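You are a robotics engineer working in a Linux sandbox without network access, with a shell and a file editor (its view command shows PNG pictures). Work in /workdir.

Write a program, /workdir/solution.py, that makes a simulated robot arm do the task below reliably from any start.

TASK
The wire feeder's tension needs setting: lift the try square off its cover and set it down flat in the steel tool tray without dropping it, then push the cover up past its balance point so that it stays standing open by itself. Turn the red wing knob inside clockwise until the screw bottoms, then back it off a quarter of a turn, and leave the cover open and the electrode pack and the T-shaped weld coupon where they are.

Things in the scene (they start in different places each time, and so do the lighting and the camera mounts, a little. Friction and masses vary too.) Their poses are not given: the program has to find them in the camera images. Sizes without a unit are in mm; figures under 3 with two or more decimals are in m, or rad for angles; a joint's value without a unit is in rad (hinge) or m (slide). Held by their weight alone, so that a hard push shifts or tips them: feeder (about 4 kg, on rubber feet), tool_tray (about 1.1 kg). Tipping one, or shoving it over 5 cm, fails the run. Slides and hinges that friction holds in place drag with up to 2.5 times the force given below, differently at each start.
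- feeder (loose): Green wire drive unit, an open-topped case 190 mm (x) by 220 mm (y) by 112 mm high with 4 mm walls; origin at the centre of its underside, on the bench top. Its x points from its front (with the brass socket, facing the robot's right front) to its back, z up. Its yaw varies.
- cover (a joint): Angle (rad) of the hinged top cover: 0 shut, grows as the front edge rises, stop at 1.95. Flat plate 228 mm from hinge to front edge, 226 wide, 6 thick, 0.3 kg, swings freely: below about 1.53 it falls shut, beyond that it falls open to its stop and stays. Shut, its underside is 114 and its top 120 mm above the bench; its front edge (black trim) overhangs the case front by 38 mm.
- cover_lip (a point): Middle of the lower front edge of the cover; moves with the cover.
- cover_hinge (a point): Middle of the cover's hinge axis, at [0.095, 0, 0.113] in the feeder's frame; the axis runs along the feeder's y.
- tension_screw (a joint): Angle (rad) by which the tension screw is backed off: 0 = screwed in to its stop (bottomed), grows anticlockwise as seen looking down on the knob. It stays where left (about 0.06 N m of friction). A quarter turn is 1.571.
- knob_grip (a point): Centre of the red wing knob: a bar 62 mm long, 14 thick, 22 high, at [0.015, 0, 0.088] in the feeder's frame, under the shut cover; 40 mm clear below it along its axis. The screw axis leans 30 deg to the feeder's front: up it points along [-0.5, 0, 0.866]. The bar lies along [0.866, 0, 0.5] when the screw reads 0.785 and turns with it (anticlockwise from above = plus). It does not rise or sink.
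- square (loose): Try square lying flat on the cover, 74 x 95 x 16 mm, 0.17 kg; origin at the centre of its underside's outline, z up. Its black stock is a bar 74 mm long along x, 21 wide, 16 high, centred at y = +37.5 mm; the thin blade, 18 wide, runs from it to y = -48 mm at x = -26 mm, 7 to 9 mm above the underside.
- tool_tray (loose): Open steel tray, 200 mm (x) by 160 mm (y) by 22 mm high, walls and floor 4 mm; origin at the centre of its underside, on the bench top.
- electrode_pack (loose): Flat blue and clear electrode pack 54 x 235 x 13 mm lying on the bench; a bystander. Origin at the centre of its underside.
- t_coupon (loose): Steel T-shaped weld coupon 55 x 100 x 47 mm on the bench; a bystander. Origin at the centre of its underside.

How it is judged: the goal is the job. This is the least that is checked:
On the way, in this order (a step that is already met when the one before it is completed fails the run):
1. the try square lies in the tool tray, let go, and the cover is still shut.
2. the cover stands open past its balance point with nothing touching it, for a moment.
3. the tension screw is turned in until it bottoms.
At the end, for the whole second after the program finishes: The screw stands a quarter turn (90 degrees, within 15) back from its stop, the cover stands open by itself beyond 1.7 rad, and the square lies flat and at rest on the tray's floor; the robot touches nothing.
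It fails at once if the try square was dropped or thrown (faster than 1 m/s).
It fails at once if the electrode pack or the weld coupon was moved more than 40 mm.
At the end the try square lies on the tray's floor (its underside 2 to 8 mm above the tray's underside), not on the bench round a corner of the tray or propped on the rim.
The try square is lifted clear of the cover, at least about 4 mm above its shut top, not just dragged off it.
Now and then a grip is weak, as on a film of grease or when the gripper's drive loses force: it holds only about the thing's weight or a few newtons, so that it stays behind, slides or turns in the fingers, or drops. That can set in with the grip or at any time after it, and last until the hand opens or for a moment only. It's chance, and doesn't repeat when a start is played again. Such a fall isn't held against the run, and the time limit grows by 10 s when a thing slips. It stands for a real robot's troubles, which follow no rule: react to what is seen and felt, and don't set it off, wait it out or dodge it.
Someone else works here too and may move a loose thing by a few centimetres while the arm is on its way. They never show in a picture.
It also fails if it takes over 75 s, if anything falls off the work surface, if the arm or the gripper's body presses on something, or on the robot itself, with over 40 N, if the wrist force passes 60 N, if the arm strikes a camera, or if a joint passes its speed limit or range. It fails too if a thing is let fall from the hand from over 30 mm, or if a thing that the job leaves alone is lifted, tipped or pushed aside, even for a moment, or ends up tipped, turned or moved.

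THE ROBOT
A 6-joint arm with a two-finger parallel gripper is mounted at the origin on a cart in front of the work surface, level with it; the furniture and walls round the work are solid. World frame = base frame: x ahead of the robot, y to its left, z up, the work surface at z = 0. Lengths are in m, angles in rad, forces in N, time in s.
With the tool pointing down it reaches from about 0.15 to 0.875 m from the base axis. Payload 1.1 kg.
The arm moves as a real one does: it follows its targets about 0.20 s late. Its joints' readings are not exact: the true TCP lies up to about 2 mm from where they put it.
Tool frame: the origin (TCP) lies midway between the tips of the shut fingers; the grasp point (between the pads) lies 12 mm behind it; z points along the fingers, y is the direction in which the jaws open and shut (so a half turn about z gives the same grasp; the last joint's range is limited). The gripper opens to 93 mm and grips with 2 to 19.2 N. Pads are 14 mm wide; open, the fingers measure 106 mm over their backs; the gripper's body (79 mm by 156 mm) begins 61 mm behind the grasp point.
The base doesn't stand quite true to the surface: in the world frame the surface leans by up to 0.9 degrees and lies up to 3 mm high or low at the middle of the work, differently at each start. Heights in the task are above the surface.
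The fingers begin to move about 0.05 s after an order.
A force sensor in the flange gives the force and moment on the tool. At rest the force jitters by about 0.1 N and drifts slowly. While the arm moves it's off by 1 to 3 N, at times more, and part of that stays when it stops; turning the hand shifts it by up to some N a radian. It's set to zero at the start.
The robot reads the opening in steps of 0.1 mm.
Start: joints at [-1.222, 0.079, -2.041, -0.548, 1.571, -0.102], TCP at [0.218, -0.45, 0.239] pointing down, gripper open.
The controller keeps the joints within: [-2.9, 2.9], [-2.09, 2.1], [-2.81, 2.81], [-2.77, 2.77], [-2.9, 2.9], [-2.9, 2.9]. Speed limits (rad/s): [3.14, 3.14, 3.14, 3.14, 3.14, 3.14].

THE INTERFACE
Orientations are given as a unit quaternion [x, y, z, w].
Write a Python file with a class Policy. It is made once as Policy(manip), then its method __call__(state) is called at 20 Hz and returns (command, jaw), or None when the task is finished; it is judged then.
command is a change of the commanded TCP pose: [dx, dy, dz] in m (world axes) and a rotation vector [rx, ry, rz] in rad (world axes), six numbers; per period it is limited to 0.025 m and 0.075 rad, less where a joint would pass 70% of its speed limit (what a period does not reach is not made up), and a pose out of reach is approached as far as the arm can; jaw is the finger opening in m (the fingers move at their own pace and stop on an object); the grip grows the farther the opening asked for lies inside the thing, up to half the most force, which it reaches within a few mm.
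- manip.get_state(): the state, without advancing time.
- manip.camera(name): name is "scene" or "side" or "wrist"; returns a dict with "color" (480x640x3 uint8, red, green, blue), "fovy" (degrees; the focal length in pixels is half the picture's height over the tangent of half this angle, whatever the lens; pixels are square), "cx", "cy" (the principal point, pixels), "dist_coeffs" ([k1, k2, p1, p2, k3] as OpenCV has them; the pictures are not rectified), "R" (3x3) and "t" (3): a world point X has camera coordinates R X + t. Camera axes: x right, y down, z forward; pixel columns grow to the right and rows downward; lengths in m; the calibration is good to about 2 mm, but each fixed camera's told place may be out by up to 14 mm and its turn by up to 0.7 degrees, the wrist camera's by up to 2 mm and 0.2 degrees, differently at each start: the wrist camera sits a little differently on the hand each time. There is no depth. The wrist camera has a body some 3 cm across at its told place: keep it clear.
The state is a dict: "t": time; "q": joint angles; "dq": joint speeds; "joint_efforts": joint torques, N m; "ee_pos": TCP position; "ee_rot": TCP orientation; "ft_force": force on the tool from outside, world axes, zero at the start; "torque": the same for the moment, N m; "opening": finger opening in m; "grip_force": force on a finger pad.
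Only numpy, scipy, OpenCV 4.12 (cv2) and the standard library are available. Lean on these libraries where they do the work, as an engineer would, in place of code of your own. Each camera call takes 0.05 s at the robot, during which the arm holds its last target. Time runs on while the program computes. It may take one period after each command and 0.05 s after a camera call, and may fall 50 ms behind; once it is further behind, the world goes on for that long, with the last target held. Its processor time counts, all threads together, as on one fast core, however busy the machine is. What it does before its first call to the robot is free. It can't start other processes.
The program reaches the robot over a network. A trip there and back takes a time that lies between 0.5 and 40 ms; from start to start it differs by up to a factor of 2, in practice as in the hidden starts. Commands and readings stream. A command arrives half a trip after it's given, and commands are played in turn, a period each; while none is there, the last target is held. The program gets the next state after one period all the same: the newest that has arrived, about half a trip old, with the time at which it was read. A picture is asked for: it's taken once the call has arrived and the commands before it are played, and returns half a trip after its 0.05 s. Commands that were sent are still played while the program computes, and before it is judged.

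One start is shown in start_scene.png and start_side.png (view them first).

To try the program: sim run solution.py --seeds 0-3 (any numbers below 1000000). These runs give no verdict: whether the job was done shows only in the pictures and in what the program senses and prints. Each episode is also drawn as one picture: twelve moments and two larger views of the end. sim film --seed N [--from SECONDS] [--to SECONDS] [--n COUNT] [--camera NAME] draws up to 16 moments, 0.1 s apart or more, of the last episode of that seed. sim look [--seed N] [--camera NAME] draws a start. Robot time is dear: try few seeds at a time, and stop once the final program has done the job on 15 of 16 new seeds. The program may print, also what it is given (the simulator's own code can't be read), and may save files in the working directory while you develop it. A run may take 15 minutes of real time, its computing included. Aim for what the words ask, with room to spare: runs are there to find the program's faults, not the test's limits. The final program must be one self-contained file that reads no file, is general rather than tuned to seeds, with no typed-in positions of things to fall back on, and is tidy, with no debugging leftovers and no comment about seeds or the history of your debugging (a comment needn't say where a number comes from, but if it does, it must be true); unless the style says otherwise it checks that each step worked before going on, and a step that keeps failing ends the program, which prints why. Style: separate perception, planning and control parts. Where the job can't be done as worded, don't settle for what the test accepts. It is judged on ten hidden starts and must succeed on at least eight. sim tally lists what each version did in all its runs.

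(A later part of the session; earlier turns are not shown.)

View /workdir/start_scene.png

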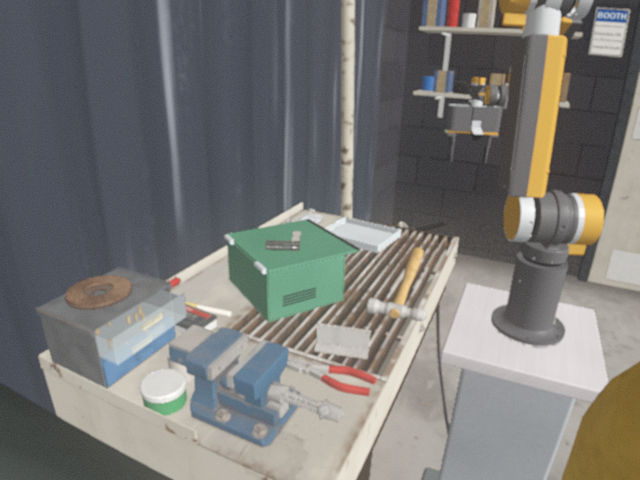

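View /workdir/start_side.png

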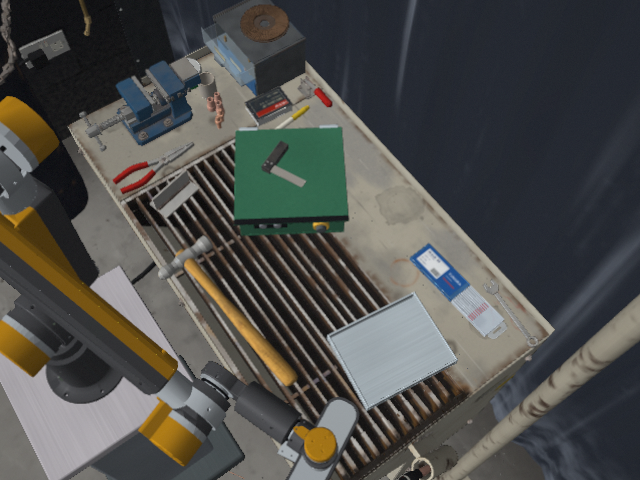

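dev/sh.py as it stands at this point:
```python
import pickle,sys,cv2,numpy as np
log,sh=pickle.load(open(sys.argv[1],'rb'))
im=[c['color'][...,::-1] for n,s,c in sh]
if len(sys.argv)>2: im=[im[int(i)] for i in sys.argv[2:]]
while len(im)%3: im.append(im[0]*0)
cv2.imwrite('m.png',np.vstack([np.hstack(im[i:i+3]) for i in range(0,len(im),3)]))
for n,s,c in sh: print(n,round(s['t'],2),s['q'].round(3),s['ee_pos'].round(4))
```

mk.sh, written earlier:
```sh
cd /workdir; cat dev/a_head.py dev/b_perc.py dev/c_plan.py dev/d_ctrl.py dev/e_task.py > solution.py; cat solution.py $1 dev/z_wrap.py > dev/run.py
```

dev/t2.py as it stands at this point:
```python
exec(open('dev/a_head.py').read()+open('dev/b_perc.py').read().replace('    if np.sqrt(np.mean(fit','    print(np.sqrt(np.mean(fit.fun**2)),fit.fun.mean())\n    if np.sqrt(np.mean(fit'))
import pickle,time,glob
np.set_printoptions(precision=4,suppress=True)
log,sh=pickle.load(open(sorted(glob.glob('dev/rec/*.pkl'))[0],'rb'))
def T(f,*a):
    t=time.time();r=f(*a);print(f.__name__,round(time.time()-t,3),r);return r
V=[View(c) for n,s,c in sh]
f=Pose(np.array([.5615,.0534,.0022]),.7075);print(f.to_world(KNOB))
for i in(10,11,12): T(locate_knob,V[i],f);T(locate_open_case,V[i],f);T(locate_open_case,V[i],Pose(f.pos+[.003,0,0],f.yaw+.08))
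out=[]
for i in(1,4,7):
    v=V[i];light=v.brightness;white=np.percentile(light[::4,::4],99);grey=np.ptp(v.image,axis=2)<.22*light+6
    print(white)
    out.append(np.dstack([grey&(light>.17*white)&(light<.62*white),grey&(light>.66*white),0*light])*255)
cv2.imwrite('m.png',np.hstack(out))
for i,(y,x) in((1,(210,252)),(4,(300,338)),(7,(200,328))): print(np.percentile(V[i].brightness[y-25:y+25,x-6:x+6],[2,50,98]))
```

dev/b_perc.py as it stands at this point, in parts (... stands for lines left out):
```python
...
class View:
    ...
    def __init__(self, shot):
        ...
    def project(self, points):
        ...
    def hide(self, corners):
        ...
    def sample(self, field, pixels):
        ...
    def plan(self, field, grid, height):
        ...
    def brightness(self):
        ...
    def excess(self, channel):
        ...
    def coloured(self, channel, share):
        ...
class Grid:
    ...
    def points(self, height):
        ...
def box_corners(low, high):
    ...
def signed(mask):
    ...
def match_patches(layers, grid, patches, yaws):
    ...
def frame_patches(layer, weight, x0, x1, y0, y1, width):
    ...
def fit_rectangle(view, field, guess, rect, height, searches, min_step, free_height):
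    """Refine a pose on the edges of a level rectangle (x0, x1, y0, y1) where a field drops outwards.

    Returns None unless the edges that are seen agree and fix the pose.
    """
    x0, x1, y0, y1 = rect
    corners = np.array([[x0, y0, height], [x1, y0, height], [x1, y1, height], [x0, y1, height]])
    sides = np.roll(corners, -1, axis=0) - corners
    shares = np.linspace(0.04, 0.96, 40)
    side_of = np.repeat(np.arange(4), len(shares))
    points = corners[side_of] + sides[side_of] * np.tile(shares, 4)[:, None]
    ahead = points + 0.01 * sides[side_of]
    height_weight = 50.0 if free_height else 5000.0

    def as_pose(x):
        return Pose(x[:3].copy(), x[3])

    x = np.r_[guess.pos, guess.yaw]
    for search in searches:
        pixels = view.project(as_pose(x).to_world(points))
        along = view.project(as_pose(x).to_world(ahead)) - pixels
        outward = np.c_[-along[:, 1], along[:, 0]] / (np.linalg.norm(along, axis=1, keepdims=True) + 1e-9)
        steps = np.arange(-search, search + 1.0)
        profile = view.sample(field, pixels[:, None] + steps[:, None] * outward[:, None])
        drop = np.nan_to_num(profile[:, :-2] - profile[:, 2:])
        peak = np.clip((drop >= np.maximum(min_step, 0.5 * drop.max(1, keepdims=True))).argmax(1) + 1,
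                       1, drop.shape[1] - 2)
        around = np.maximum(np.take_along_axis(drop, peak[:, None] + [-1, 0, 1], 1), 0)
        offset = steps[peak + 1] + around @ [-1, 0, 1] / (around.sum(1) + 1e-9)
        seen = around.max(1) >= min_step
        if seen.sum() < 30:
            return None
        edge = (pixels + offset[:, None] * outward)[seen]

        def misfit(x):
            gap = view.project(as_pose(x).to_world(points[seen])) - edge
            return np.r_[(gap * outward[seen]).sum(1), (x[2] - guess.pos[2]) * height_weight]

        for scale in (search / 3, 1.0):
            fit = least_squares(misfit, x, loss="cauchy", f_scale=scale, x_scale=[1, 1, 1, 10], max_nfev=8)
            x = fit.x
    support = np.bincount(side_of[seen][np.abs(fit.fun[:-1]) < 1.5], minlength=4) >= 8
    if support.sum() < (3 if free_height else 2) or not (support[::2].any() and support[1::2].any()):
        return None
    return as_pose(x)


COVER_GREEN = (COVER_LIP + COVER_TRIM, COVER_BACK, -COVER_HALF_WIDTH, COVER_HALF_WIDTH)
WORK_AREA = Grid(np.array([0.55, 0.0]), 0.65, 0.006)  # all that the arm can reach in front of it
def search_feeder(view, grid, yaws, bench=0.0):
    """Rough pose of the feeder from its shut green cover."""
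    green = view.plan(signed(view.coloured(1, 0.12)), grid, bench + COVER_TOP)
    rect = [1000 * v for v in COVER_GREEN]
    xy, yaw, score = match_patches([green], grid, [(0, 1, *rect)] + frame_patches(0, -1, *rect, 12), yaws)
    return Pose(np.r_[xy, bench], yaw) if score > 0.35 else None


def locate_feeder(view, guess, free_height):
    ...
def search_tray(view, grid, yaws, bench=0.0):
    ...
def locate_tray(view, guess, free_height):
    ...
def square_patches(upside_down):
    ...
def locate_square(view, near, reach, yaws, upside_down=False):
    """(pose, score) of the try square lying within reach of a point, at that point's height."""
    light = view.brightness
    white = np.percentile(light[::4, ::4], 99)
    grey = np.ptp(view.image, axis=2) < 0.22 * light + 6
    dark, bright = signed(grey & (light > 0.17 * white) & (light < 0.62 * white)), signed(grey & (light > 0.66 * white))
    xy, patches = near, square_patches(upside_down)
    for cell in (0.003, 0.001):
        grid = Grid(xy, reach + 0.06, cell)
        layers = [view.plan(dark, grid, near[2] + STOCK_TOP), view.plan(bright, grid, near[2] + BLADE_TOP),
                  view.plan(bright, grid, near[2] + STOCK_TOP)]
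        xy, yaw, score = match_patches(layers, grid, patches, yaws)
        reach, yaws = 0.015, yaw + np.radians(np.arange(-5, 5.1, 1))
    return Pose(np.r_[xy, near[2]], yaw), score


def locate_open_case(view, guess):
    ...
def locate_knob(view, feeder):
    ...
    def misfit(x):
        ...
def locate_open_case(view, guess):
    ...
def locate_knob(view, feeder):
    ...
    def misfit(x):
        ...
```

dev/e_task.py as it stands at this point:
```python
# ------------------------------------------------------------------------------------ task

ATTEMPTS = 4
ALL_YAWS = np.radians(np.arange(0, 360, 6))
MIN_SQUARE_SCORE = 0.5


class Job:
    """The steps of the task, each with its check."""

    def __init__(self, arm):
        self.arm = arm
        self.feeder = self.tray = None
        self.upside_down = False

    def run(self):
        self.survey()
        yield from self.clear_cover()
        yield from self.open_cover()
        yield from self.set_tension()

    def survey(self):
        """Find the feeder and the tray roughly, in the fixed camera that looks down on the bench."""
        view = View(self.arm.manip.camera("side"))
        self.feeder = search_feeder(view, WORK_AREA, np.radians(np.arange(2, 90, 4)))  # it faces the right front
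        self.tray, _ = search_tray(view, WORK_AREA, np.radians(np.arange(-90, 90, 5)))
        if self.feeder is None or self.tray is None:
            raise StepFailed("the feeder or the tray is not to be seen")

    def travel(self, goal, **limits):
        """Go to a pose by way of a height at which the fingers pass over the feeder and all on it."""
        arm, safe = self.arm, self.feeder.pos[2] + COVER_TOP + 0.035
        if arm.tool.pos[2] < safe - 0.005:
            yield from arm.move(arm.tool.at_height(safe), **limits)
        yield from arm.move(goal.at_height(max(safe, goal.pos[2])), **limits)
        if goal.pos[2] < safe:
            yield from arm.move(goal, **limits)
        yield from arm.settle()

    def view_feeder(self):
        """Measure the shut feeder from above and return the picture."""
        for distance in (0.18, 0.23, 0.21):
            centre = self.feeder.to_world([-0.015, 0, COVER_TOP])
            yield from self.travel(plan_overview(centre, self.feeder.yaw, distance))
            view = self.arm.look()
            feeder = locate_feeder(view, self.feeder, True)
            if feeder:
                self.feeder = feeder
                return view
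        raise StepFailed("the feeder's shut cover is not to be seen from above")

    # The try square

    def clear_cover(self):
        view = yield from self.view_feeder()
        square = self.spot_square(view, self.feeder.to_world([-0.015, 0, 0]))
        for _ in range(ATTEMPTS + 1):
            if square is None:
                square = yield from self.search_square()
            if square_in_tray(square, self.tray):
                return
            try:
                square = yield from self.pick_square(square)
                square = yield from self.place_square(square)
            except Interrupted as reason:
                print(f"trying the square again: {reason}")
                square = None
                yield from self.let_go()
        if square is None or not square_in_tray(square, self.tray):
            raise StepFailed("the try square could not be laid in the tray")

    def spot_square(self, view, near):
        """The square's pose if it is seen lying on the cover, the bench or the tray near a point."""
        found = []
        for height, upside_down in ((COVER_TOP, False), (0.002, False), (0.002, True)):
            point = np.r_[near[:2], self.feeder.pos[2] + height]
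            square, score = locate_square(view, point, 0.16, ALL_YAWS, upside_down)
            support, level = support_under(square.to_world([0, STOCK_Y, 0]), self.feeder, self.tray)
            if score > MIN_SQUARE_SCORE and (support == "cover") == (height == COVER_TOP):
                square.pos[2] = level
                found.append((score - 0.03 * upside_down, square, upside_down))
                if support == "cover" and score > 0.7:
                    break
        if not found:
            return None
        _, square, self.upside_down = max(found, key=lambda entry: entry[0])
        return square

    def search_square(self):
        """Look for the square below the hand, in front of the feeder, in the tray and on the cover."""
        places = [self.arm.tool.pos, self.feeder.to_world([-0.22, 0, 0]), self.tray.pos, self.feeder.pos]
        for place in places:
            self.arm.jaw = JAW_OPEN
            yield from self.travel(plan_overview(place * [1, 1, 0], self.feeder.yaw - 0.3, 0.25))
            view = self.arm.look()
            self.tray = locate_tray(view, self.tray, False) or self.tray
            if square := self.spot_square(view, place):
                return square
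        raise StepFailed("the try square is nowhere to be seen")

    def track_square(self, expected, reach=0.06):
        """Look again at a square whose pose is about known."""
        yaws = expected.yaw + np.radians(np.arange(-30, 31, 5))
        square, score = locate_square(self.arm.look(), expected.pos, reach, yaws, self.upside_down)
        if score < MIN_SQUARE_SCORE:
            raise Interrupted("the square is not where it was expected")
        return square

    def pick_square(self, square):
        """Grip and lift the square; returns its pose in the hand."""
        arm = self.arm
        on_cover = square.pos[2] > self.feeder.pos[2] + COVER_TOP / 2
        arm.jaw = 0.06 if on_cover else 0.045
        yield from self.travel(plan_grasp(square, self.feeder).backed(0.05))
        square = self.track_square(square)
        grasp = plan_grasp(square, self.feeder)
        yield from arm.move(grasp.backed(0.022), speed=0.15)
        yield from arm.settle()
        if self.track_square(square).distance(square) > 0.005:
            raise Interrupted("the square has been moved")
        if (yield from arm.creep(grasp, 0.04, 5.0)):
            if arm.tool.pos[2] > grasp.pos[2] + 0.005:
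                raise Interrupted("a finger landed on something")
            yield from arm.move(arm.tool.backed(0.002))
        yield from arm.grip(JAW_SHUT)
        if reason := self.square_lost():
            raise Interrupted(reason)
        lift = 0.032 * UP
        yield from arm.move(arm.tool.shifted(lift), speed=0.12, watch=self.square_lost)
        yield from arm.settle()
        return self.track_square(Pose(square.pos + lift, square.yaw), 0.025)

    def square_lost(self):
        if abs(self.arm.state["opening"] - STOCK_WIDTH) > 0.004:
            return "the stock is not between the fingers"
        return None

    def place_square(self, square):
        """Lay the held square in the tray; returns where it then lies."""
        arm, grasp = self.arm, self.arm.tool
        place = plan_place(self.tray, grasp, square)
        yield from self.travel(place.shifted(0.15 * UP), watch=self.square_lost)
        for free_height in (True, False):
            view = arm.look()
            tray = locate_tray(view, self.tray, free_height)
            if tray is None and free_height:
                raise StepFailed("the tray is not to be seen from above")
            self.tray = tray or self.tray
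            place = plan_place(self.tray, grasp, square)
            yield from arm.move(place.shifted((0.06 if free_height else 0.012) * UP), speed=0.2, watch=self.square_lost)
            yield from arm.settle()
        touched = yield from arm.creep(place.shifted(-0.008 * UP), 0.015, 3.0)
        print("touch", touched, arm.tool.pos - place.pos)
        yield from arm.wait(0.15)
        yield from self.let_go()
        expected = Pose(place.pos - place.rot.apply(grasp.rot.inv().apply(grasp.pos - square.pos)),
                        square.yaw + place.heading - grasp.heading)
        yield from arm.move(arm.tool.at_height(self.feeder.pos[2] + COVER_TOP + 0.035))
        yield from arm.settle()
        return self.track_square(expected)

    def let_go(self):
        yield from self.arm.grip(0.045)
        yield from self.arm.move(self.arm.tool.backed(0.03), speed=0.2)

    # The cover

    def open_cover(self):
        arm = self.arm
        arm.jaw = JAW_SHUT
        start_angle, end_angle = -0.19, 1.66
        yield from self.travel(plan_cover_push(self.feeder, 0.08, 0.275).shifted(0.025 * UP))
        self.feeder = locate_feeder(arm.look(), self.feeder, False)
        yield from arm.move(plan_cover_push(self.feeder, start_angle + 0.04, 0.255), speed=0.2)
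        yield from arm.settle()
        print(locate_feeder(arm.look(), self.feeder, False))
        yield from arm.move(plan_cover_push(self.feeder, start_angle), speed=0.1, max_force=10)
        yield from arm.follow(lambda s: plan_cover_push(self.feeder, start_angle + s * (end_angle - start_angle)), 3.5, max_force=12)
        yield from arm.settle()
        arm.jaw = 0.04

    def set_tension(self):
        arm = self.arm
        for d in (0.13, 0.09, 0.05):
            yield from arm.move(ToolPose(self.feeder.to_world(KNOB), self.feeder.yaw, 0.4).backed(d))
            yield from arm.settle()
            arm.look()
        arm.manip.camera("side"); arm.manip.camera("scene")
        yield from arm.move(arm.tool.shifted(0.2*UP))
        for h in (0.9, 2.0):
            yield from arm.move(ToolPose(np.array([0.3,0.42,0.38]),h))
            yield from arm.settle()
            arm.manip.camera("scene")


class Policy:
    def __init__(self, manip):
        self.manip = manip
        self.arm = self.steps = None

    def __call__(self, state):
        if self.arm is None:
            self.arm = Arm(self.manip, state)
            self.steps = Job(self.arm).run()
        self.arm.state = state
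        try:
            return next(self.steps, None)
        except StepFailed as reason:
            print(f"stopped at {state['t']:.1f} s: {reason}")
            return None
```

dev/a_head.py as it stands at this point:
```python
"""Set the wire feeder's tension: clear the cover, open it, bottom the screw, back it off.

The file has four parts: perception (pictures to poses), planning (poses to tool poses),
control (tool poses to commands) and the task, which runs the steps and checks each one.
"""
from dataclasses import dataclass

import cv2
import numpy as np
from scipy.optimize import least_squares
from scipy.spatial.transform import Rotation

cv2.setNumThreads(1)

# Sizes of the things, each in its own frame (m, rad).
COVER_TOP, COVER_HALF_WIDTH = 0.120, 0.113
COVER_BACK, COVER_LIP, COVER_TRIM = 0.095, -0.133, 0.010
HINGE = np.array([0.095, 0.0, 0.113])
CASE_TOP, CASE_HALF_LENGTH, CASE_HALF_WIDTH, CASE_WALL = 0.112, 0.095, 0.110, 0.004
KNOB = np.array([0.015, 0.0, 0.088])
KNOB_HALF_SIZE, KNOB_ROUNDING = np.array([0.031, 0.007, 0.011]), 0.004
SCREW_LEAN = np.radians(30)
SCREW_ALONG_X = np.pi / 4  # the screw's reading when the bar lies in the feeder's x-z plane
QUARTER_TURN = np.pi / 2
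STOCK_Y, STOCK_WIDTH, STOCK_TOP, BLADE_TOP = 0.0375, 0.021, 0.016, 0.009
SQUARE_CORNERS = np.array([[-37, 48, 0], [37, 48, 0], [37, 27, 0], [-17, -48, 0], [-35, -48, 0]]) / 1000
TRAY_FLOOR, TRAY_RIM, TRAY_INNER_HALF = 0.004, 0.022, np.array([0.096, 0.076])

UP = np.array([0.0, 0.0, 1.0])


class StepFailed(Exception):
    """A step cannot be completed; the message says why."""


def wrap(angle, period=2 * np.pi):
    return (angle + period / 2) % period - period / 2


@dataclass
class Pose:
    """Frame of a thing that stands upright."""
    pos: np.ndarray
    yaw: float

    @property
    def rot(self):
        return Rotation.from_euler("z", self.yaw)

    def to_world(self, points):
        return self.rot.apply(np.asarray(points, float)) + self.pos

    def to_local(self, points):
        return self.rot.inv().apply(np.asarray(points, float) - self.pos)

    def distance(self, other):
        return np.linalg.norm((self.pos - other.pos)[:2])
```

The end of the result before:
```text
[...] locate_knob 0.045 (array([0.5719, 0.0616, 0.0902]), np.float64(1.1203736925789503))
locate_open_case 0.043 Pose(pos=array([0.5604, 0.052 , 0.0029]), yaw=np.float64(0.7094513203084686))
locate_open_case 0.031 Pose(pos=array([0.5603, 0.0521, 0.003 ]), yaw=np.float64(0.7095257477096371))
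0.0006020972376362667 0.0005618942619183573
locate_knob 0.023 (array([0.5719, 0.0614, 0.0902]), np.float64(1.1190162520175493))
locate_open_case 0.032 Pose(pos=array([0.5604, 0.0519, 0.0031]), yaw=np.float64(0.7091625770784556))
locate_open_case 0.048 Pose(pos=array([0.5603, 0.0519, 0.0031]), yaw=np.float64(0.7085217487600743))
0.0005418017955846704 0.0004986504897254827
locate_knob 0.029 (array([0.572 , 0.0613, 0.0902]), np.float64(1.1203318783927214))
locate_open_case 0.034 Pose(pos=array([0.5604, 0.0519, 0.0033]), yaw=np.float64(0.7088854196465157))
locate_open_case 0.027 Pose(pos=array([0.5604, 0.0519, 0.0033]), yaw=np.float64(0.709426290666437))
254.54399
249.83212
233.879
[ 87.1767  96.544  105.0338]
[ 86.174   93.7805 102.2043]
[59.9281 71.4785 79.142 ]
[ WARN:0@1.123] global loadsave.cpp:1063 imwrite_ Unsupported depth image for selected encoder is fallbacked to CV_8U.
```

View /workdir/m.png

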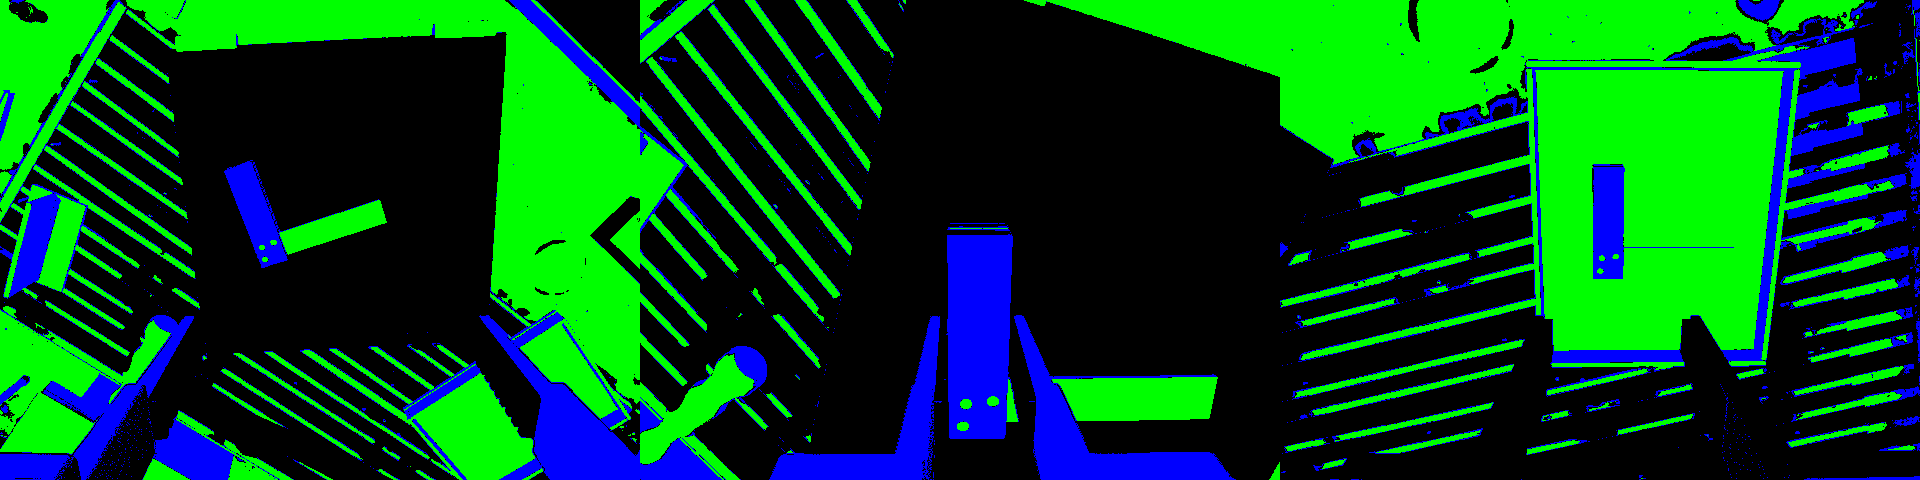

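```bash
cd /workdir; cat > dev/x1.py <<'E'

def _st(self):
    arm=self.arm
    T=lambda c,sp:ToolPose(c,self.feeder.yaw,np.radians(23),sp)
    yield from arm.move(T(self.feeder.to_world(KNOB),0).backed(0.10)); yield from arm.settle()
    v=arm.look(); self.feeder=locate_open_case(v,self.feeder); c,s=locate_knob(v,self.feeder)
    lo=-2.7-arm.state['q'][5]; hi=2.7-arm.state['q'][5]
    sp=lo+(-(s-np.pi/4)-lo)%np.pi
    print(s,lo,hi,sp)
    yield from arm.move(T(c,sp).backed(0.04),turn_speed=1.4); yield from arm.settle()
    locate_knob(arm.look(),self.feeder)
    yield from arm.move(T(c,sp).backed(-0.003),speed=0.1,max_force=10); yield from arm.settle()
    yield from arm.grip(0)
    locate_knob(arm.look(),self.feeder)
    ax=lambda:arm.state['torque']@arm.tool.rot.apply(UP)
    t0=ax()
    while arm.tool.spin<hi and abs(ax()-t0)<0.5 and arm.state['opening']<0.0185:
        yield arm.command(ToolPose(arm.tool.pos,arm.tool.heading,arm.tool.tilt,arm.tool.spin+0.04))
    yield from arm.settle()
    locate_knob(arm.look(),self.feeder)
    yield from arm.move(ToolPose(arm.tool.pos,arm.tool.heading,arm.tool.tilt,arm.tool.spin-1.9)); yield from arm.settle()
    locate_knob(arm.look(),self.feeder)
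    yield from arm.grip(0.04)
    yield from arm.move(arm.tool.backed(0.07)); yield from arm.settle()
    locate_knob(arm.look(),self.feeder)
Job.set_tension=_st
E
cat > dev/tq.py <<'E'
import pickle,sys,numpy as np
from scipy.spatial.transform import Rotation as Ro
np.set_printoptions(precision=2,suppress=True,linewidth=150)
log,sh=pickle.load(open(sys.argv[1],'rb'));a,b=map(float,sys.argv[2:4]);k=int(sys.argv[4]) if len(sys.argv)>4 else 1
for s in [s for s in log if a<s['t']<b][::k]:
    R=Ro.from_quat(s['ee_rot']).as_matrix()
    print('%.2f spin %.3f q6 %.3f tz %.3f open %.1f gf %.1f e6 %.3f z %.1f'%(s['t'],s['ang'][2],s['q'][5],s['torque']@R[:,2],s['opening']*1e3,s['grip_force'],s['joint_efforts'][5],s['ee_pos'][2]*1e3),s['ft_force'])
E
sh dev/mk.sh dev/x1.py; sim run dev/run.py --seeds 1; cat $(ls dev/rec/*.txt|tail -1); python3 dev/tq.py $(ls dev/rec/*.pkl|tail -1) 24 40 2
```

```text
seed 1: ran (24.29 s, 0.22 s of it while the program computed)
  peaks (forces smoothed over 0.04 s; joint_speed as a share of its limit): {'wrist_N': 4.75, 'joint_speed': 0.28}
  printed:
    touch True [ 0.0006 -0.001  -0.0024]
    None
    Traceback (most recent call last):
      File "/workdir/dev/run.py", line 781, in __call__
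        try: r=s.p(st)
               ~~~^^^^
      File "/workdir/dev/run.py", line 729, in __call__
        return next(self.steps, None)
      File "/workdir/dev/run.py", line 542, in run
        yield from self.set_tension()
      File "/workdir/dev/run.py", line 738, in _st
        v=arm.look(); self.feeder=locate_open_case(v,self.feeder); c,s=locate_knob(v,self.feeder)
                                                                   ^^^
    TypeError: cannot unpack non-iterable NoneType object
    
    /workdir/dev/rec/1799217059315395278.pkl
seed 1 drawn, picture: /workdir/pics/film_4_1.png
1 run
0.00 #0 search_tray (Pose(pos=array([ 0.466 , -0.3751,  0.    ]), yaw=(-0.08726646259971647)), 0.908874225616455)
3.21 #1 locate_feeder Pose(pos=array([ 0.5538,  0.1144, -0.0017]), yaw=(1.176473876110787))
3.21 #1 locate_square (Pose(pos=array([0.553 , 0.085 , 0.1183]), yaw=(1.064650843716541)), 0.8082844734191894)
4.42 #2 locate_square (Pose(pos=array([0.5538, 0.0845, 0.1183]), yaw=(1.064650843716541)), 0.7018730640411377)
5.12 #3 locate_square (Pose(pos=array([0.5538, 0.0845, 0.1183]), yaw=(1.064650843716541)), 0.6590933322906494)
7.03 #4 locate_square (Pose(pos=array([0.5521, 0.0855, 0.1503]), yaw=(1.0471975511965976)), 0.563565731048584)
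9.28 #5 search_tray (Pose(pos=array([ 0.4679, -0.3647,  0.    ]), yaw=(-0.034906585039886584)), 0.6431213855743408)
9.28 #5 locate_tray Pose(pos=array([ 0.4677, -0.3661,  0.0038]), yaw=(-0.060159220130362775))
10.32 #6 search_tray (Pose(pos=array([ 0.4663, -0.3646,  0.0038]), yaw=(-0.060159220130362775)), 0.5630758285522461)
10.32 #6 locate_tray Pose(pos=array([ 0.4678, -0.3662,  0.0033]), yaw=(-0.06025811360161725))
14.08 #7 locate_square (Pose(pos=array([ 0.4695, -0.3737,  0.0073]), yaw=(-0.06025811360161715)), 0.6559094905853271)
16.28 #8 locate_feeder Pose(pos=array([ 0.5449,  0.0942, -0.0018]), yaw=(1.1740597775994424))
17.33 #9 locate_feeder None
22.93 #10 locate_open_case Pose(pos=array([0.5496, 0.1048, 0.0125]), yaw=(1.1755736920429645))
22.93 #10 locate_knob None
```

```bash
cd /workdir; python3 dev/sh.py $(ls dev/rec/*.pkl|tail -1) 1 4 7 8 9 10 >/dev/null
```

View /workdir/m.png

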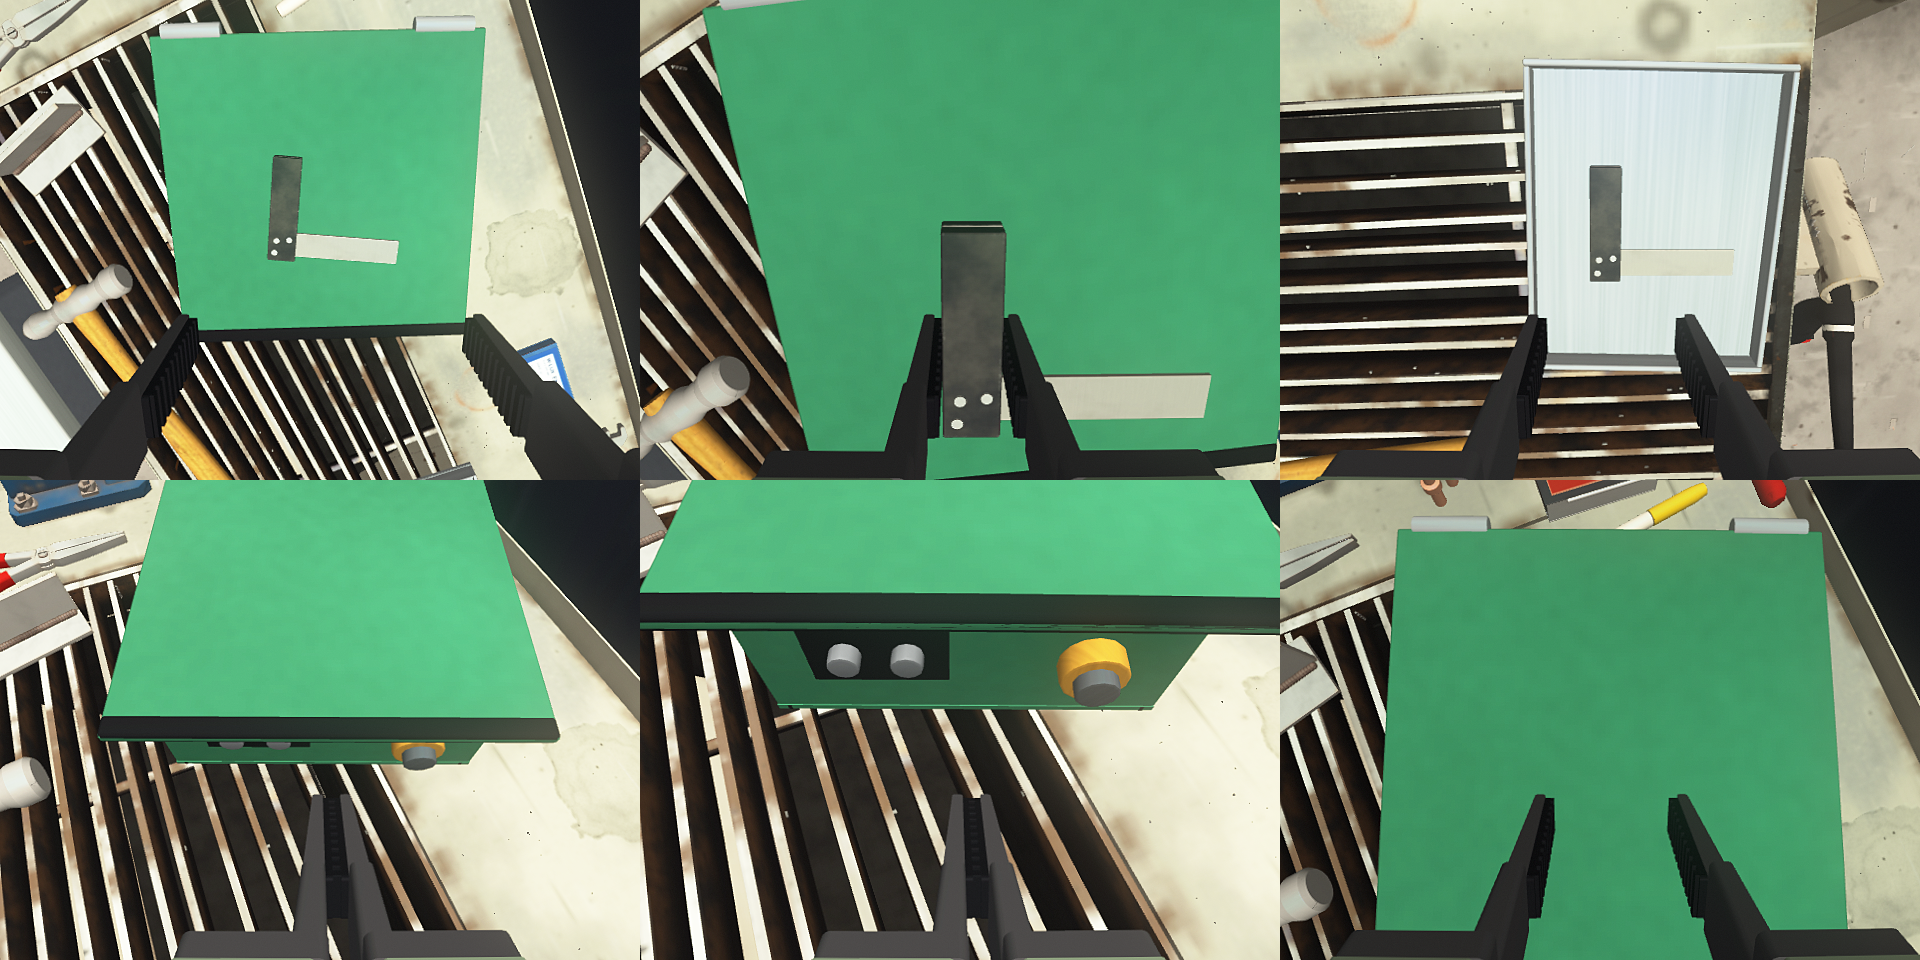

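```bash
cd /workdir; python3 - <<'E'
import re
p='dev/b_perc.py';s=open(p).read()
s=s.replace("""    xy, yaw, score = match_patches([green], grid, [(0, 1, *rect)] + frame_patches(0, -1, *rect, 12), yaws)
""","""    patches = [(0, 0.3, *rect)] + frame_patches(0, 1, *(rect + [12, -12, 12, -12]), 12) + frame_patches(0, -1, *rect, 12)
    xy, yaw, score = match_patches([green], grid, patches, yaws)
""").replace("rect = [1000 * v for v in COVER_GREEN]","rect = 1000 * np.array(COVER_GREEN)")
s=s.replace("""    height_weight = 50.0 if free_height else 5000.0

    def as_pose(x):
        return Pose(x[:3].copy(), x[3])

    x = np.r_[guess.pos, guess.yaw]
""","""
    def as_pose(x):
        return Pose(np.r_[x[:2], x[3] if free_height else guess.pos[2]], x[2])

    x = np.r_[guess.pos[:2], guess.yaw, guess.pos[2]][:4 if free_height else 3]
""").replace("return np.r_[(gap * outward[seen]).sum(1), (x[2] - guess.pos[2]) * height_weight]","return (gap * outward[seen]).sum(1)").replace("x_scale=[1, 1, 1, 10], max_nfev=8","x_scale=\"jac\", max_nfev=8").replace("fit.fun[:-1]","fit.fun")
s=s.replace("light < 0.62 * white","light < 0.58 * white").replace("light > 0.66 * white","light > 0.6 * white")
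open(p,'w').write(s)
E
cat > dev/t3.py <<'E'
exec(open('dev/a_head.py').read()+open('dev/b_perc.py').read())
import pickle,time,glob
np.set_printoptions(precision=4,suppress=True)
for fn,f in zip(sorted(glob.glob('dev/rec/*.pkl')),[Pose(np.array([.5602,.0521,.0028]),.7095),Pose(np.array([.5538,.1144,-.0017]),1.1765)]):
    log,sh=pickle.load(open(fn,'rb'));V=[View(c) for n,s,c in sh]
    print(search_feeder(V[0],WORK_AREA,np.radians(np.arange(2,90,4))))
    for i in(1,8,9,10): print(i,locate_feeder(V[i],f,i==1),locate_feeder(V[i],Pose(f.pos+[.03,-.02,0],f.yaw+.15),i==1))
    print('coupon',locate_square(V[1],np.array([.35,.23,.002]),.1,np.radians(np.arange(0,360,6))),locate_square(V[1],np.array([.35,.23,.002]),.1,np.radians(np.arange(0,360,6)),True))
E
python3 dev/t3.py
```

```text
Pose(pos=array([0.5489, 0.0595, 0.    ]), yaw=np.float64(0.7330382858376184))
1 Pose(pos=array([0.5602, 0.052 , 0.0028]), yaw=np.float64(0.7099085896971591)) Pose(pos=array([0.5602, 0.0521, 0.0028]), yaw=np.float64(0.7098482311741636))
8 Pose(pos=array([0.5612, 0.0533, 0.0028]), yaw=np.float64(0.7069156176020349)) Pose(pos=array([0.5612, 0.0533, 0.0028]), yaw=np.float64(0.7070103206880294))
9 None None
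10 Pose(pos=array([0.5791, 0.0768, 0.0028]), yaw=np.float64(0.7104154343302602)) Pose(pos=array([0.5791, 0.0768, 0.0028]), yaw=np.float64(0.709964995322887))
coupon (Pose(pos=array([0.3317, 0.2823, 0.002 ]), yaw=np.float64(3.3161255787892263)), 0.44110684394836425) (Pose(pos=array([0.3486, 0.2083, 0.002 ]), yaw=np.float64(3.4033920413889427)), 0.43315629959106444)
Pose(pos=array([0.5522, 0.1008, 0.    ]), yaw=np.float64(1.1519173063162575))
1 Pose(pos=array([ 0.5539,  0.1144, -0.0016]), yaw=np.float64(1.1767576192718932)) Pose(pos=array([ 0.5539,  0.1144, -0.0017]), yaw=np.float64(1.17684812908122))
8 Pose(pos=array([ 0.5449,  0.0942, -0.0017]), yaw=np.float64(1.1740850663278533)) Pose(pos=array([ 0.5449,  0.0942, -0.0017]), yaw=np.float64(1.1738931801449233))
9 None None
10 Pose(pos=array([ 0.5538,  0.1142, -0.0017]), yaw=np.float64(1.174629480932873)) Pose(pos=array([ 0.5539,  0.1143, -0.0017]), yaw=np.float64(1.1745120680869658))
coupon (Pose(pos=array([0.3267, 0.2798, 0.002 ]), yaw=np.float64(3.5081117965086026)), 0.35107710361480715) (Pose(pos=array([0.3499, 0.2064, 0.002 ]), yaw=np.float64(3.4033920413889427)), 0.3433141469955444)
```

```bash
cd /workdir; cat > dev/t4.py <<'E'
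exec(open('dev/a_head.py').read()+open('dev/b_perc.py').read())
import pickle,time,glob
log,sh=pickle.load(open(sorted(glob.glob('dev/rec/*.pkl'))[1],'rb'));V=[View(c) for n,s,c in sh]
f=Pose(np.array([.5538,.1144,-.0017]),1.1765)
print(search_feeder(V[8],Grid(f.pos,.23,.004),f.yaw+np.radians(np.arange(-21,22,3)),f.pos[2]))
out=[]
for i in(7,8,9):
    im=V[i].image[...,::-1].astype(np.uint8).copy()
    x0,x1,y0,y1=COVER_GREEN
    cv2.polylines(im,[V[i].project(f.to_world([[x0,y0,.12],[x1,y0,.12],[x1,y1,.12],[x0,y1,.12]])).astype(np.int32)],True,(0,0,255))
    out.append(im)
    print(V[i].eye,sh[i][1]['ee_pos'],Rotation.from_quat(sh[i][1]['ee_rot']).inv().apply(V[i].eye-sh[i][1]['ee_pos']))
cv2.imwrite('m.png',np.hstack(out))
E
python3 dev/t4.py
```

View /workdir/m.png

```text
Pose(pos=array([ 0.54350198,  0.09485644, -0.0017    ]), yaw=np.float64(1.1765))
[ 0.54406511 -0.33372723  0.29511547] [ 0.46841562 -0.33777079  0.152625  ] [ 0.07556129 -0.00738654 -0.14240317]
[ 0.4597618  -0.09296871  0.31360772] [ 0.48504318 -0.05216353  0.15953605] [ 0.07555948 -0.0073855  -0.14240264]
[ 0.4593957  -0.09236598  0.2290525 ] [ 0.48480235 -0.05134014  0.07505914] [ 0.07556101 -0.0073853  -0.14240282]
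```

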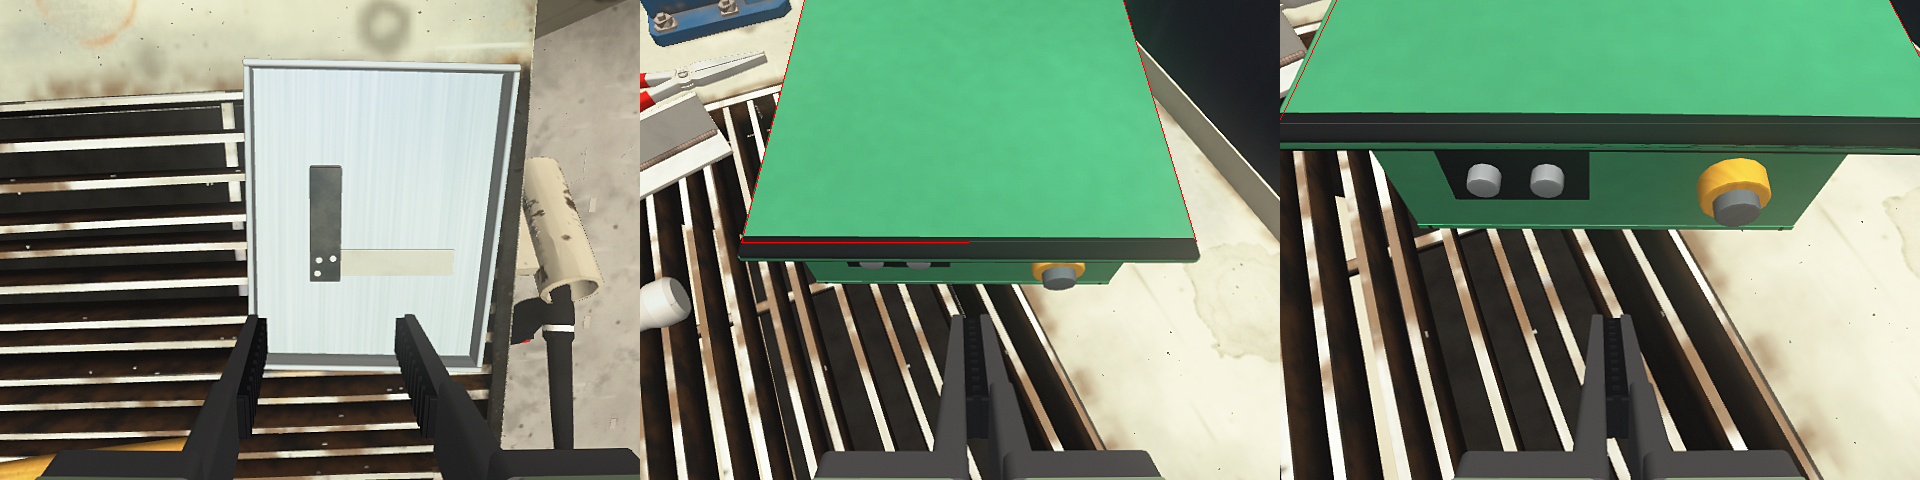

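```bash
cd /workdir; sed -i 's/frame_patches(0, 1, \*(rect + \[12, -12, 12, -12\]), 12)/frame_patches(0, 1, *(rect + [36, -36, 36, -36]), 36)/' dev/b_perc.py; sed -i 's/-0.133, 0.010/-0.133, 0.012/' dev/a_head.py; python3 dev/t3.py
python3 - <<'E'
p='/workdir/dev/e_task.py';s=open(p).read()
s=s.replace("plan_cover_push(self.feeder, 0.08, 0.275).shifted(0.025 * UP)","plan_cover_push(self.feeder, 0.0, 0.27).shifted(0.095 * UP)")
open(p,'w').write(s)
E
sh dev/mk.sh dev/x1.py; sim run dev/run.py --seeds 2; cat $(ls dev/rec/*.txt|tail -1); python3 dev/tq.py $(ls dev/rec/*.pkl|tail -1) 24 45 2
```

```text
Pose(pos=array([0.5483, 0.0558, 0.    ]), yaw=np.float64(0.6632251157578453))
1 Pose(pos=array([0.5592, 0.0512, 0.0033]), yaw=np.float64(0.7106117084248055)) Pose(pos=array([0.5592, 0.0511, 0.0033]), yaw=np.float64(0.7105898677138499))
8 Pose(pos=array([0.5597, 0.052 , 0.0028]), yaw=np.float64(0.7068570384009871)) Pose(pos=array([0.5596, 0.052 , 0.0028]), yaw=np.float64(0.7068598402203692))
9 None None
10 Pose(pos=array([0.5776, 0.0755, 0.0028]), yaw=np.float64(0.7103190256586697)) Pose(pos=array([0.5776, 0.0754, 0.0028]), yaw=np.float64(0.7095892692901337))
coupon (Pose(pos=array([0.3317, 0.2823, 0.002 ]), yaw=np.float64(3.3161255787892263)), 0.44110684394836425) (Pose(pos=array([0.3486, 0.2083, 0.002 ]), yaw=np.float64(3.4033920413889427)), 0.43315629959106444)
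Pose(pos=array([0.5522, 0.1008, 0.    ]), yaw=np.float64(1.1519173063162575))
1 Pose(pos=array([ 0.5532,  0.113 , -0.0012]), yaw=np.float64(1.1761919709143795)) Pose(pos=array([ 0.5532,  0.113 , -0.0012]), yaw=np.float64(1.1760902241209408))
8 Pose(pos=array([ 0.5441,  0.0924, -0.0017]), yaw=np.float64(1.1742670807617204)) Pose(pos=array([ 0.5441,  0.0924, -0.0017]), yaw=np.float64(1.1742419432755307))
9 None None
10 Pose(pos=array([ 0.5538,  0.1143, -0.0017]), yaw=np.float64(1.174448914490978)) Pose(pos=array([ 0.5538,  0.1143, -0.0017]), yaw=np.float64(1.1742908358862478))
coupon (Pose(pos=array([0.3267, 0.2798, 0.002 ]), yaw=np.float64(3.5081117965086026)), 0.35107710361480715) (Pose(pos=array([0.3499, 0.2064, 0.002 ]), yaw=np.float64(3.4033920413889427)), 0.3433141469955444)
seed 2: ran (33.0 s, 0.17 s of it while the program computed)
  peaks (forces smoothed over 0.04 s; joint_speed as a share of its limit): {'wrist_N': 6.26, 'joint_speed': 0.39}; upsets: ['tool_tray was moved 19 mm at 8.1 s']
  printed:
    touch True [ 0.0005 -0.0005 -0.0014]
    None
    1.1820832300891073 -1.8575481961827869 3.5424518038172135 -0.39668506669165904
    /workdir/dev/rec/1799217173667780593.pkl
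seed 2 drawn, picture: /workdir/pics/film_5_2.png
1 run
0.00 #0 search_tray (Pose(pos=array([ 0.4579, -0.2975,  0.    ]), yaw=(-0.17453292519943295)), 0.8346979141235351)
2.95 #1 locate_feeder Pose(pos=array([0.5409, 0.0532, 0.0003]), yaw=(0.7460029558455565))
2.95 #1 locate_square (Pose(pos=array([0.5222, 0.0506, 0.1203]), yaw=(0.20943951023931956)), 0.820681095123291)
4.15 #2 locate_square (Pose(pos=array([0.522 , 0.0516, 0.1203]), yaw=(0.20943951023931956)), 0.7119357585906982)
4.86 #3 locate_square (Pose(pos=array([0.522 , 0.0516, 0.1203]), yaw=(0.20943951023931956)), 0.6726438999176025)
6.76 #4 locate_square (Pose(pos=array([0.5217, 0.0525, 0.1523]), yaw=(0.20943951023931956)), 0.5723268985748291)
8.61 #5 search_tray (Pose(pos=array([ 0.4614, -0.321 ,  0.    ]), yaw=(-0.17453292519943295)), 0.6866315364837646)
8.61 #5 locate_tray Pose(pos=array([ 0.4591, -0.3205, -0.0014]), yaw=(-0.1992834255596099))
9.76 #6 search_tray (Pose(pos=array([ 0.4609, -0.3194, -0.0014]), yaw=(-0.1992834255596099)), 0.5629793167114258)
9.76 #6 locate_tray Pose(pos=array([ 0.4593, -0.32  , -0.0014]), yaw=(-0.1984679149373139))
13.46 #7 locate_square (Pose(pos=array([ 0.4587, -0.328 ,  0.0026]), yaw=(-0.2159212074572572)), 0.6719851970672608)
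15.71 #8 locate_feeder Pose(pos=array([0.5402, 0.0538, 0.0003]), yaw=(0.7393457339257266))
17.16 #9 locate_feeder None
22.76 #10 locate_open_case Pose(pos=array([0.541 , 0.0539, 0.0003]), yaw=(0.7426812653504469))
22.76 #10 locate_knob (array([0.5525, 0.0642, 0.0883]), (1.1820832300891073))
23.71 #11 locate_knob (array([0.5529, 0.0636, 0.0883]), (1.1769831760174663))
24.91 #12 locate_knob (array([0.5526, 0.0635, 0.0883]), (1.178184235644325))
27.67 #13 locate_knob (array([0.5528, 0.0679, 0.0883]), (3.0930791477491475))
30.42 #14 locate_knob (array([0.5531, 0.0633, 0.0883]), (1.2515763531483226))
31.57 #15 locate_knob (array([0.553 , 0.0635, 0.0883]), (1.2452212785707881))
24.01 spin -0.397 q6 -1.203 tz -0.002 open 40.0 gf 0.0 e6 0.085 z 123.8 [-2.12  1.59  0.35]
24.11 spin -0.397 q6 -1.199 tz -0.009 open 40.0 gf 0.0 e6 0.120 z 118.5 [-1.56  2.12  0.95]
24.21 spin -0.397 q6 -1.194 tz -0.007 open 40.0 gf 0.0 e6 0.102 z 110.5 [-1.7   1.49  1.19]
24.31 spin -0.397 q6 -1.189 tz 0.006 open 40.0 gf 0.0 e6 0.128 z 101.6 [-2.18  1.31 -0.06]
24.41 spin -0.397 q6 -1.184 tz -0.001 open 40.0 gf 0.0 e6 0.078 z 93.5 [-2.25  1.49  0.3 ]
24.51 spin -0.397 q6 -1.181 tz -0.015 open 40.0 gf 0.0 e6 0.053 z 88.4 [-1.97  1.46  0.17]
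24.61 spin -0.397 q6 -1.179 tz -0.004 open 40.0 gf 0.0 e6 0.095 z 86.7 [-1.86  1.58  0.46]
24.71 spin -0.397 q6 -1.178 tz -0.001 open 40.0 gf 0.0 e6 0.100 z 86.5 [-2.44  1.26  0.82]
24.81 spin -0.397 q6 -1.178 tz -0.004 open 21.6 gf 0.0 e6 0.080 z 86.4 [-2.14  1.56  0.66]
24.91 spin -0.357 q6 -1.178 tz -0.020 open 14.2 gf 9.6 e6 0.068 z 86.5 [-4.45  1.06  1.98]
25.07 spin -0.277 q6 -1.173 tz -0.079 open 14.2 gf 9.6 e6 0.156 z 86.6 [-4.76  0.37  1.32]
25.17 spin -0.197 q6 -1.137 tz -0.142 open 14.0 gf 9.7 e6 0.274 z 86.5 [-4.77  0.07  2.56]
25.27 spin -0.117 q6 -1.076 tz -0.152 open 14.0 gf 9.6 e6 0.308 z 86.5 [-5.27  0.12  2.35]
25.37 spin -0.037 q6 -1.003 tz -0.160 open 14.0 gf 9.7 e6 0.239 z 86.5 [-4.79  0.8   1.88]
25.47 spin 0.043 q6 -0.926 tz -0.152 open 14.0 gf 9.7 e6 0.333 z 86.5 [-4.55  1.13  2.28]
25.57 spin 0.123 q6 -0.847 tz -0.157 open 14.0 gf 9.7 e6 0.268 z 86.5 [-2.73  1.38  2.08]
25.67 spin 0.203 q6 -0.767 tz -0.157 open 14.2 gf 9.8 e6 0.246 z 86.5 [-2.13  1.01  1.9 ]
25.77 spin 0.283 q6 -0.687 tz -0.160 open 14.2 gf 9.9 e6 0.298 z 86.4 [-1.06  0.98  1.5 ]
25.87 spin 0.363 q6 -0.607 tz -0.151 open 14.3 gf 9.9 e6 0.272 z 86.4 [-0.47  1.26  0.94]
25.97 spin 0.443 q6 -0.527 tz -0.158 open 14.3 gf 10.0 e6 0.272 z 86.4 [-0.31  1.1   0.48]
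26.07 spin 0.523 q6 -0.447 tz -0.151 open 14.4 gf 10.1 e6 0.292 z 86.4 [-1.5   1.06  1.63]
26.17 spin 0.603 q6 -0.367 tz -0.154 open 14.5 gf 10.1 e6 0.293 z 86.4 [-1.52  0.8   1.17]
26.27 spin 0.683 q6 -0.287 tz -0.155 open 14.5 gf 10.2 e6 0.309 z 86.4 [-3.69  0.78  1.88]
26.37 spin 0.763 q6 -0.207 tz -0.150 open 14.6 gf 10.2 e6 0.348 z 86.4 [-1.73  0.75  0.92]
26.47 spin 0.843 q6 -0.127 tz -0.156 open 14.7 gf 10.2 e6 0.333 z 86.4 [-0.44  0.73  0.92]
26.57 spin 0.923 q6 -0.047 tz -0.158 open 14.7 gf 10.3 e6 0.305 z 86.4 [-1.72 -0.28  1.47]
26.67 spin 1.003 q6 0.033 tz -0.166 open 14.9 gf 10.3 e6 0.326 z 86.4 [-2.13  0.57  3.01]
26.77 spin 1.083 q6 0.113 tz -0.242 open 15.2 gf 10.7 e6 0.369 z 86.4 [-1.03  0.2   2.43]
26.87 spin 1.163 q6 0.192 tz -0.311 open 16.1 gf 11.7 e6 0.467 z 86.5 [-0.32  0.25  1.15]
26.97 spin 1.243 q6 0.272 tz -0.346 open 17.2 gf 13.0 e6 0.495 z 86.5 [-1.33 -0.24  1.44]
27.07 spin 1.323 q6 0.352 tz -0.412 open 18.4 gf 14.4 e6 0.664 z 86.5 [-0.82  0.72  1.67]
27.17 spin 1.323 q6 0.431 tz -0.578 open 19.8 gf 18.0 e6 0.673 z 86.5 [ 0.51 -0.37  1.78]
27.27 spin 1.323 q6 0.491 tz -0.710 open 20.8 gf 21.2 e6 0.830 z 86.6 [1.9  0.12 0.39]
27.37 spin 1.323 q6 0.521 tz -0.654 open 21.5 gf 20.3 e6 0.875 z 86.6 [0.69 0.65 1.08]
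27.47 spin 1.323 q6 0.533 tz -0.787 open 21.6 gf 23.0 e6 0.936 z 86.6 [ 1.47 -0.35  1.23]
27.57 spin 1.323 q6 0.538 tz -0.869 open 21.6 gf 24.4 e6 1.005 z 86.6 [ 1.43 -0.13  1.09]
27.67 spin 1.321 q6 0.543 tz -0.491 open 22.2 gf 16.4 e6 0.565 z 86.5 [0.19 0.68 2.64]
27.82 spin 1.307 q6 0.543 tz -0.493 open 22.2 gf 16.5 e6 0.556 z 86.5 [0.38 1.04 3.13]
27.92 spin 1.277 q6 0.540 tz -0.439 open 22.2 gf 15.7 e6 0.364 z 86.5 [0.43 1.21 3.38]
28.02 spin 1.232 q6 0.527 tz -0.342 open 22.1 gf 13.1 e6 0.238 z 86.5 [1.45 1.78 3.33]
28.12 spin 1.173 q6 0.501 tz -0.152 open 21.8 gf 9.4 e6 0.083 z 86.5 [1.72 1.7  3.5 ]
28.22 spin 1.099 q6 0.462 tz -0.042 open 21.2 gf 7.4 e6 -0.073 z 86.5 [1.84 1.16 3.62]
28.32 spin 1.010 q6 0.408 tz -0.049 open 20.0 gf 7.7 e6 -0.119 z 86.4 [1.26 1.83 3.74]
28.42 spin 0.906 q6 0.339 tz -0.019 open 18.6 gf 7.8 e6 -0.083 z 86.3 [1.14 2.28 3.89]
28.52 spin 0.789 q6 0.256 tz -0.005 open 17.2 gf 8.1 e6 -0.157 z 86.3 [1.91 2.57 3.4 ]
28.62 spin 0.670 q6 0.157 tz 0.015 open 15.8 gf 8.6 e6 -0.144 z 86.2 [1.63 2.68 3.41]
28.72 spin 0.551 q6 0.048 tz 0.055 open 14.7 gf 9.3 e6 -0.199 z 86.2 [2.02 2.36 3.56]
28.82 spin 0.433 q6 -0.066 tz 0.152 open 14.6 gf 9.6 e6 -0.329 z 86.2 [1.29 2.72 3.65]
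28.92 spin 0.314 q6 -0.184 tz 0.157 open 14.5 gf 9.6 e6 -0.332 z 86.1 [-0.28  1.95  3.34]
29.02 spin 0.195 q6 -0.302 tz 0.170 open 14.4 gf 9.6 e6 -0.305 z 86.1 [0.02 1.43 2.78]
29.12 spin 0.076 q6 -0.421 tz 0.167 open 14.4 gf 9.6 e6 -0.307 z 86.1 [-0.    0.92  3.31]
29.22 spin -0.042 q6 -0.540 tz 0.165 open 14.4 gf 9.7 e6 -0.272 z 86.1 [0.68 0.25 3.46]
29.32 spin -0.159 q6 -0.658 tz 0.163 open 14.4 gf 9.7 e6 -0.297 z 86.0 [0.04 0.52 2.83]
29.42 spin -0.263 q6 -0.777 tz 0.168 open 14.5 gf 9.8 e6 -0.300 z 86.0 [0.3  0.31 3.64]
29.52 spin -0.352 q6 -0.892 tz 0.166 open 14.5 gf 9.9 e6 -0.327 z 86.1 [0.14 0.67 3.56]
29.62 spin -0.426 q6 -0.997 tz 0.157 open 14.6 gf 9.9 e6 -0.312 z 86.1 [ 0.97 -0.04  3.05]
29.72 spin -0.486 q6 -1.091 tz 0.160 open 14.7 gf 10.0 e6 -0.306 z 86.1 [-0.42  0.6   4.16]
29.82 spin -0.530 q6 -1.170 tz 0.163 open 14.7 gf 10.1 e6 -0.293 z 86.1 [0.09 0.17 3.64]
29.92 spin -0.560 q6 -1.234 tz 0.164 open 14.9 gf 10.2 e6 -0.249 z 86.1 [ 0.07 -0.56  3.29]
30.02 spin -0.575 q6 -1.284 tz 0.149 open 14.9 gf 10.2 e6 -0.250 z 86.2 [-0.07 -0.78  4.66]
30.12 spin -0.577 q6 -1.319 tz 0.149 open 15.0 gf 10.2 e6 -0.282 z 86.2 [ 0.51 -0.48  4.93]
30.22 spin -0.577 q6 -1.341 tz 0.147 open 15.0 gf 10.2 e6 -0.315 z 86.2 [ 0.06 -0.3   5.14]
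30.32 spin -0.577 q6 -1.351 tz 0.153 open 15.0 gf 10.2 e6 -0.289 z 86.2 [ 0.24 -0.7   5.24]
30.42 spin -0.577 q6 -1.354 tz 0.147 open 15.0 gf 10.2 e6 -0.270 z 86.2 [ 0.12 -0.6   5.38]
30.57 spin -0.577 q6 -1.357 tz -0.012 open 21.4 gf 0.0 e6 -0.093 z 85.0 [-2.03  1.31 -0.73]
30.67 spin -0.577 q6 -1.358 tz -0.009 open 37.3 gf 0.0 e6 -0.072 z 84.7 [-2.26  1.81  0.65]
30.77 spin -0.577 q6 -1.358 tz -0.016 open 39.7 gf 0.0 e6 -0.065 z 84.9 [-2.01  1.7   0.46]
30.87 spin -0.577 q6 -1.358 tz -0.005 open 40.0 gf 0.0 e6 -0.104 z 85.1 [-2.26  1.66  0.26]
30.97 spin -0.577 q6 -1.360 tz -0.010 open 40.0 gf 0.0 e6 -0.101 z 86.3 [-2.24  1.45 -0.34]
31.07 spin -0.577 q6 -1.369 tz -0.021 open 40.0 gf 0.0 e6 -0.050 z 98.6 [-1.71  2.27 -2.23]
31.17 spin -0.577 q6 -1.384 tz -0.007 open 40.0 gf 0.0 e6 -0.098 z 123.0 [-2.13  1.14  0.1 ]
31.27 spin -0.577 q6 -1.393 tz -0.010 open 40.0 gf 0.0 e6 -0.096 z 141.6 [-1.53  1.79  0.41]
31.37 spin -0.577 q6 -1.398 tz -0.006 open 40.0 gf 0.0 e6 -0.071 z 147.7 [-1.95  1.87  0.37]
31.47 spin -0.577 q6 -1.400 tz -0.023 open 40.0 gf 0.0 e6 -0.043 z 148.7 [-1.82  2.02 -0.11]
31.57 spin -0.577 q6 -1.400 tz -0.017 open 40.0 gf 0.0 e6 -0.120 z 149.0 [-2.16  2.03 -0.27]
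```

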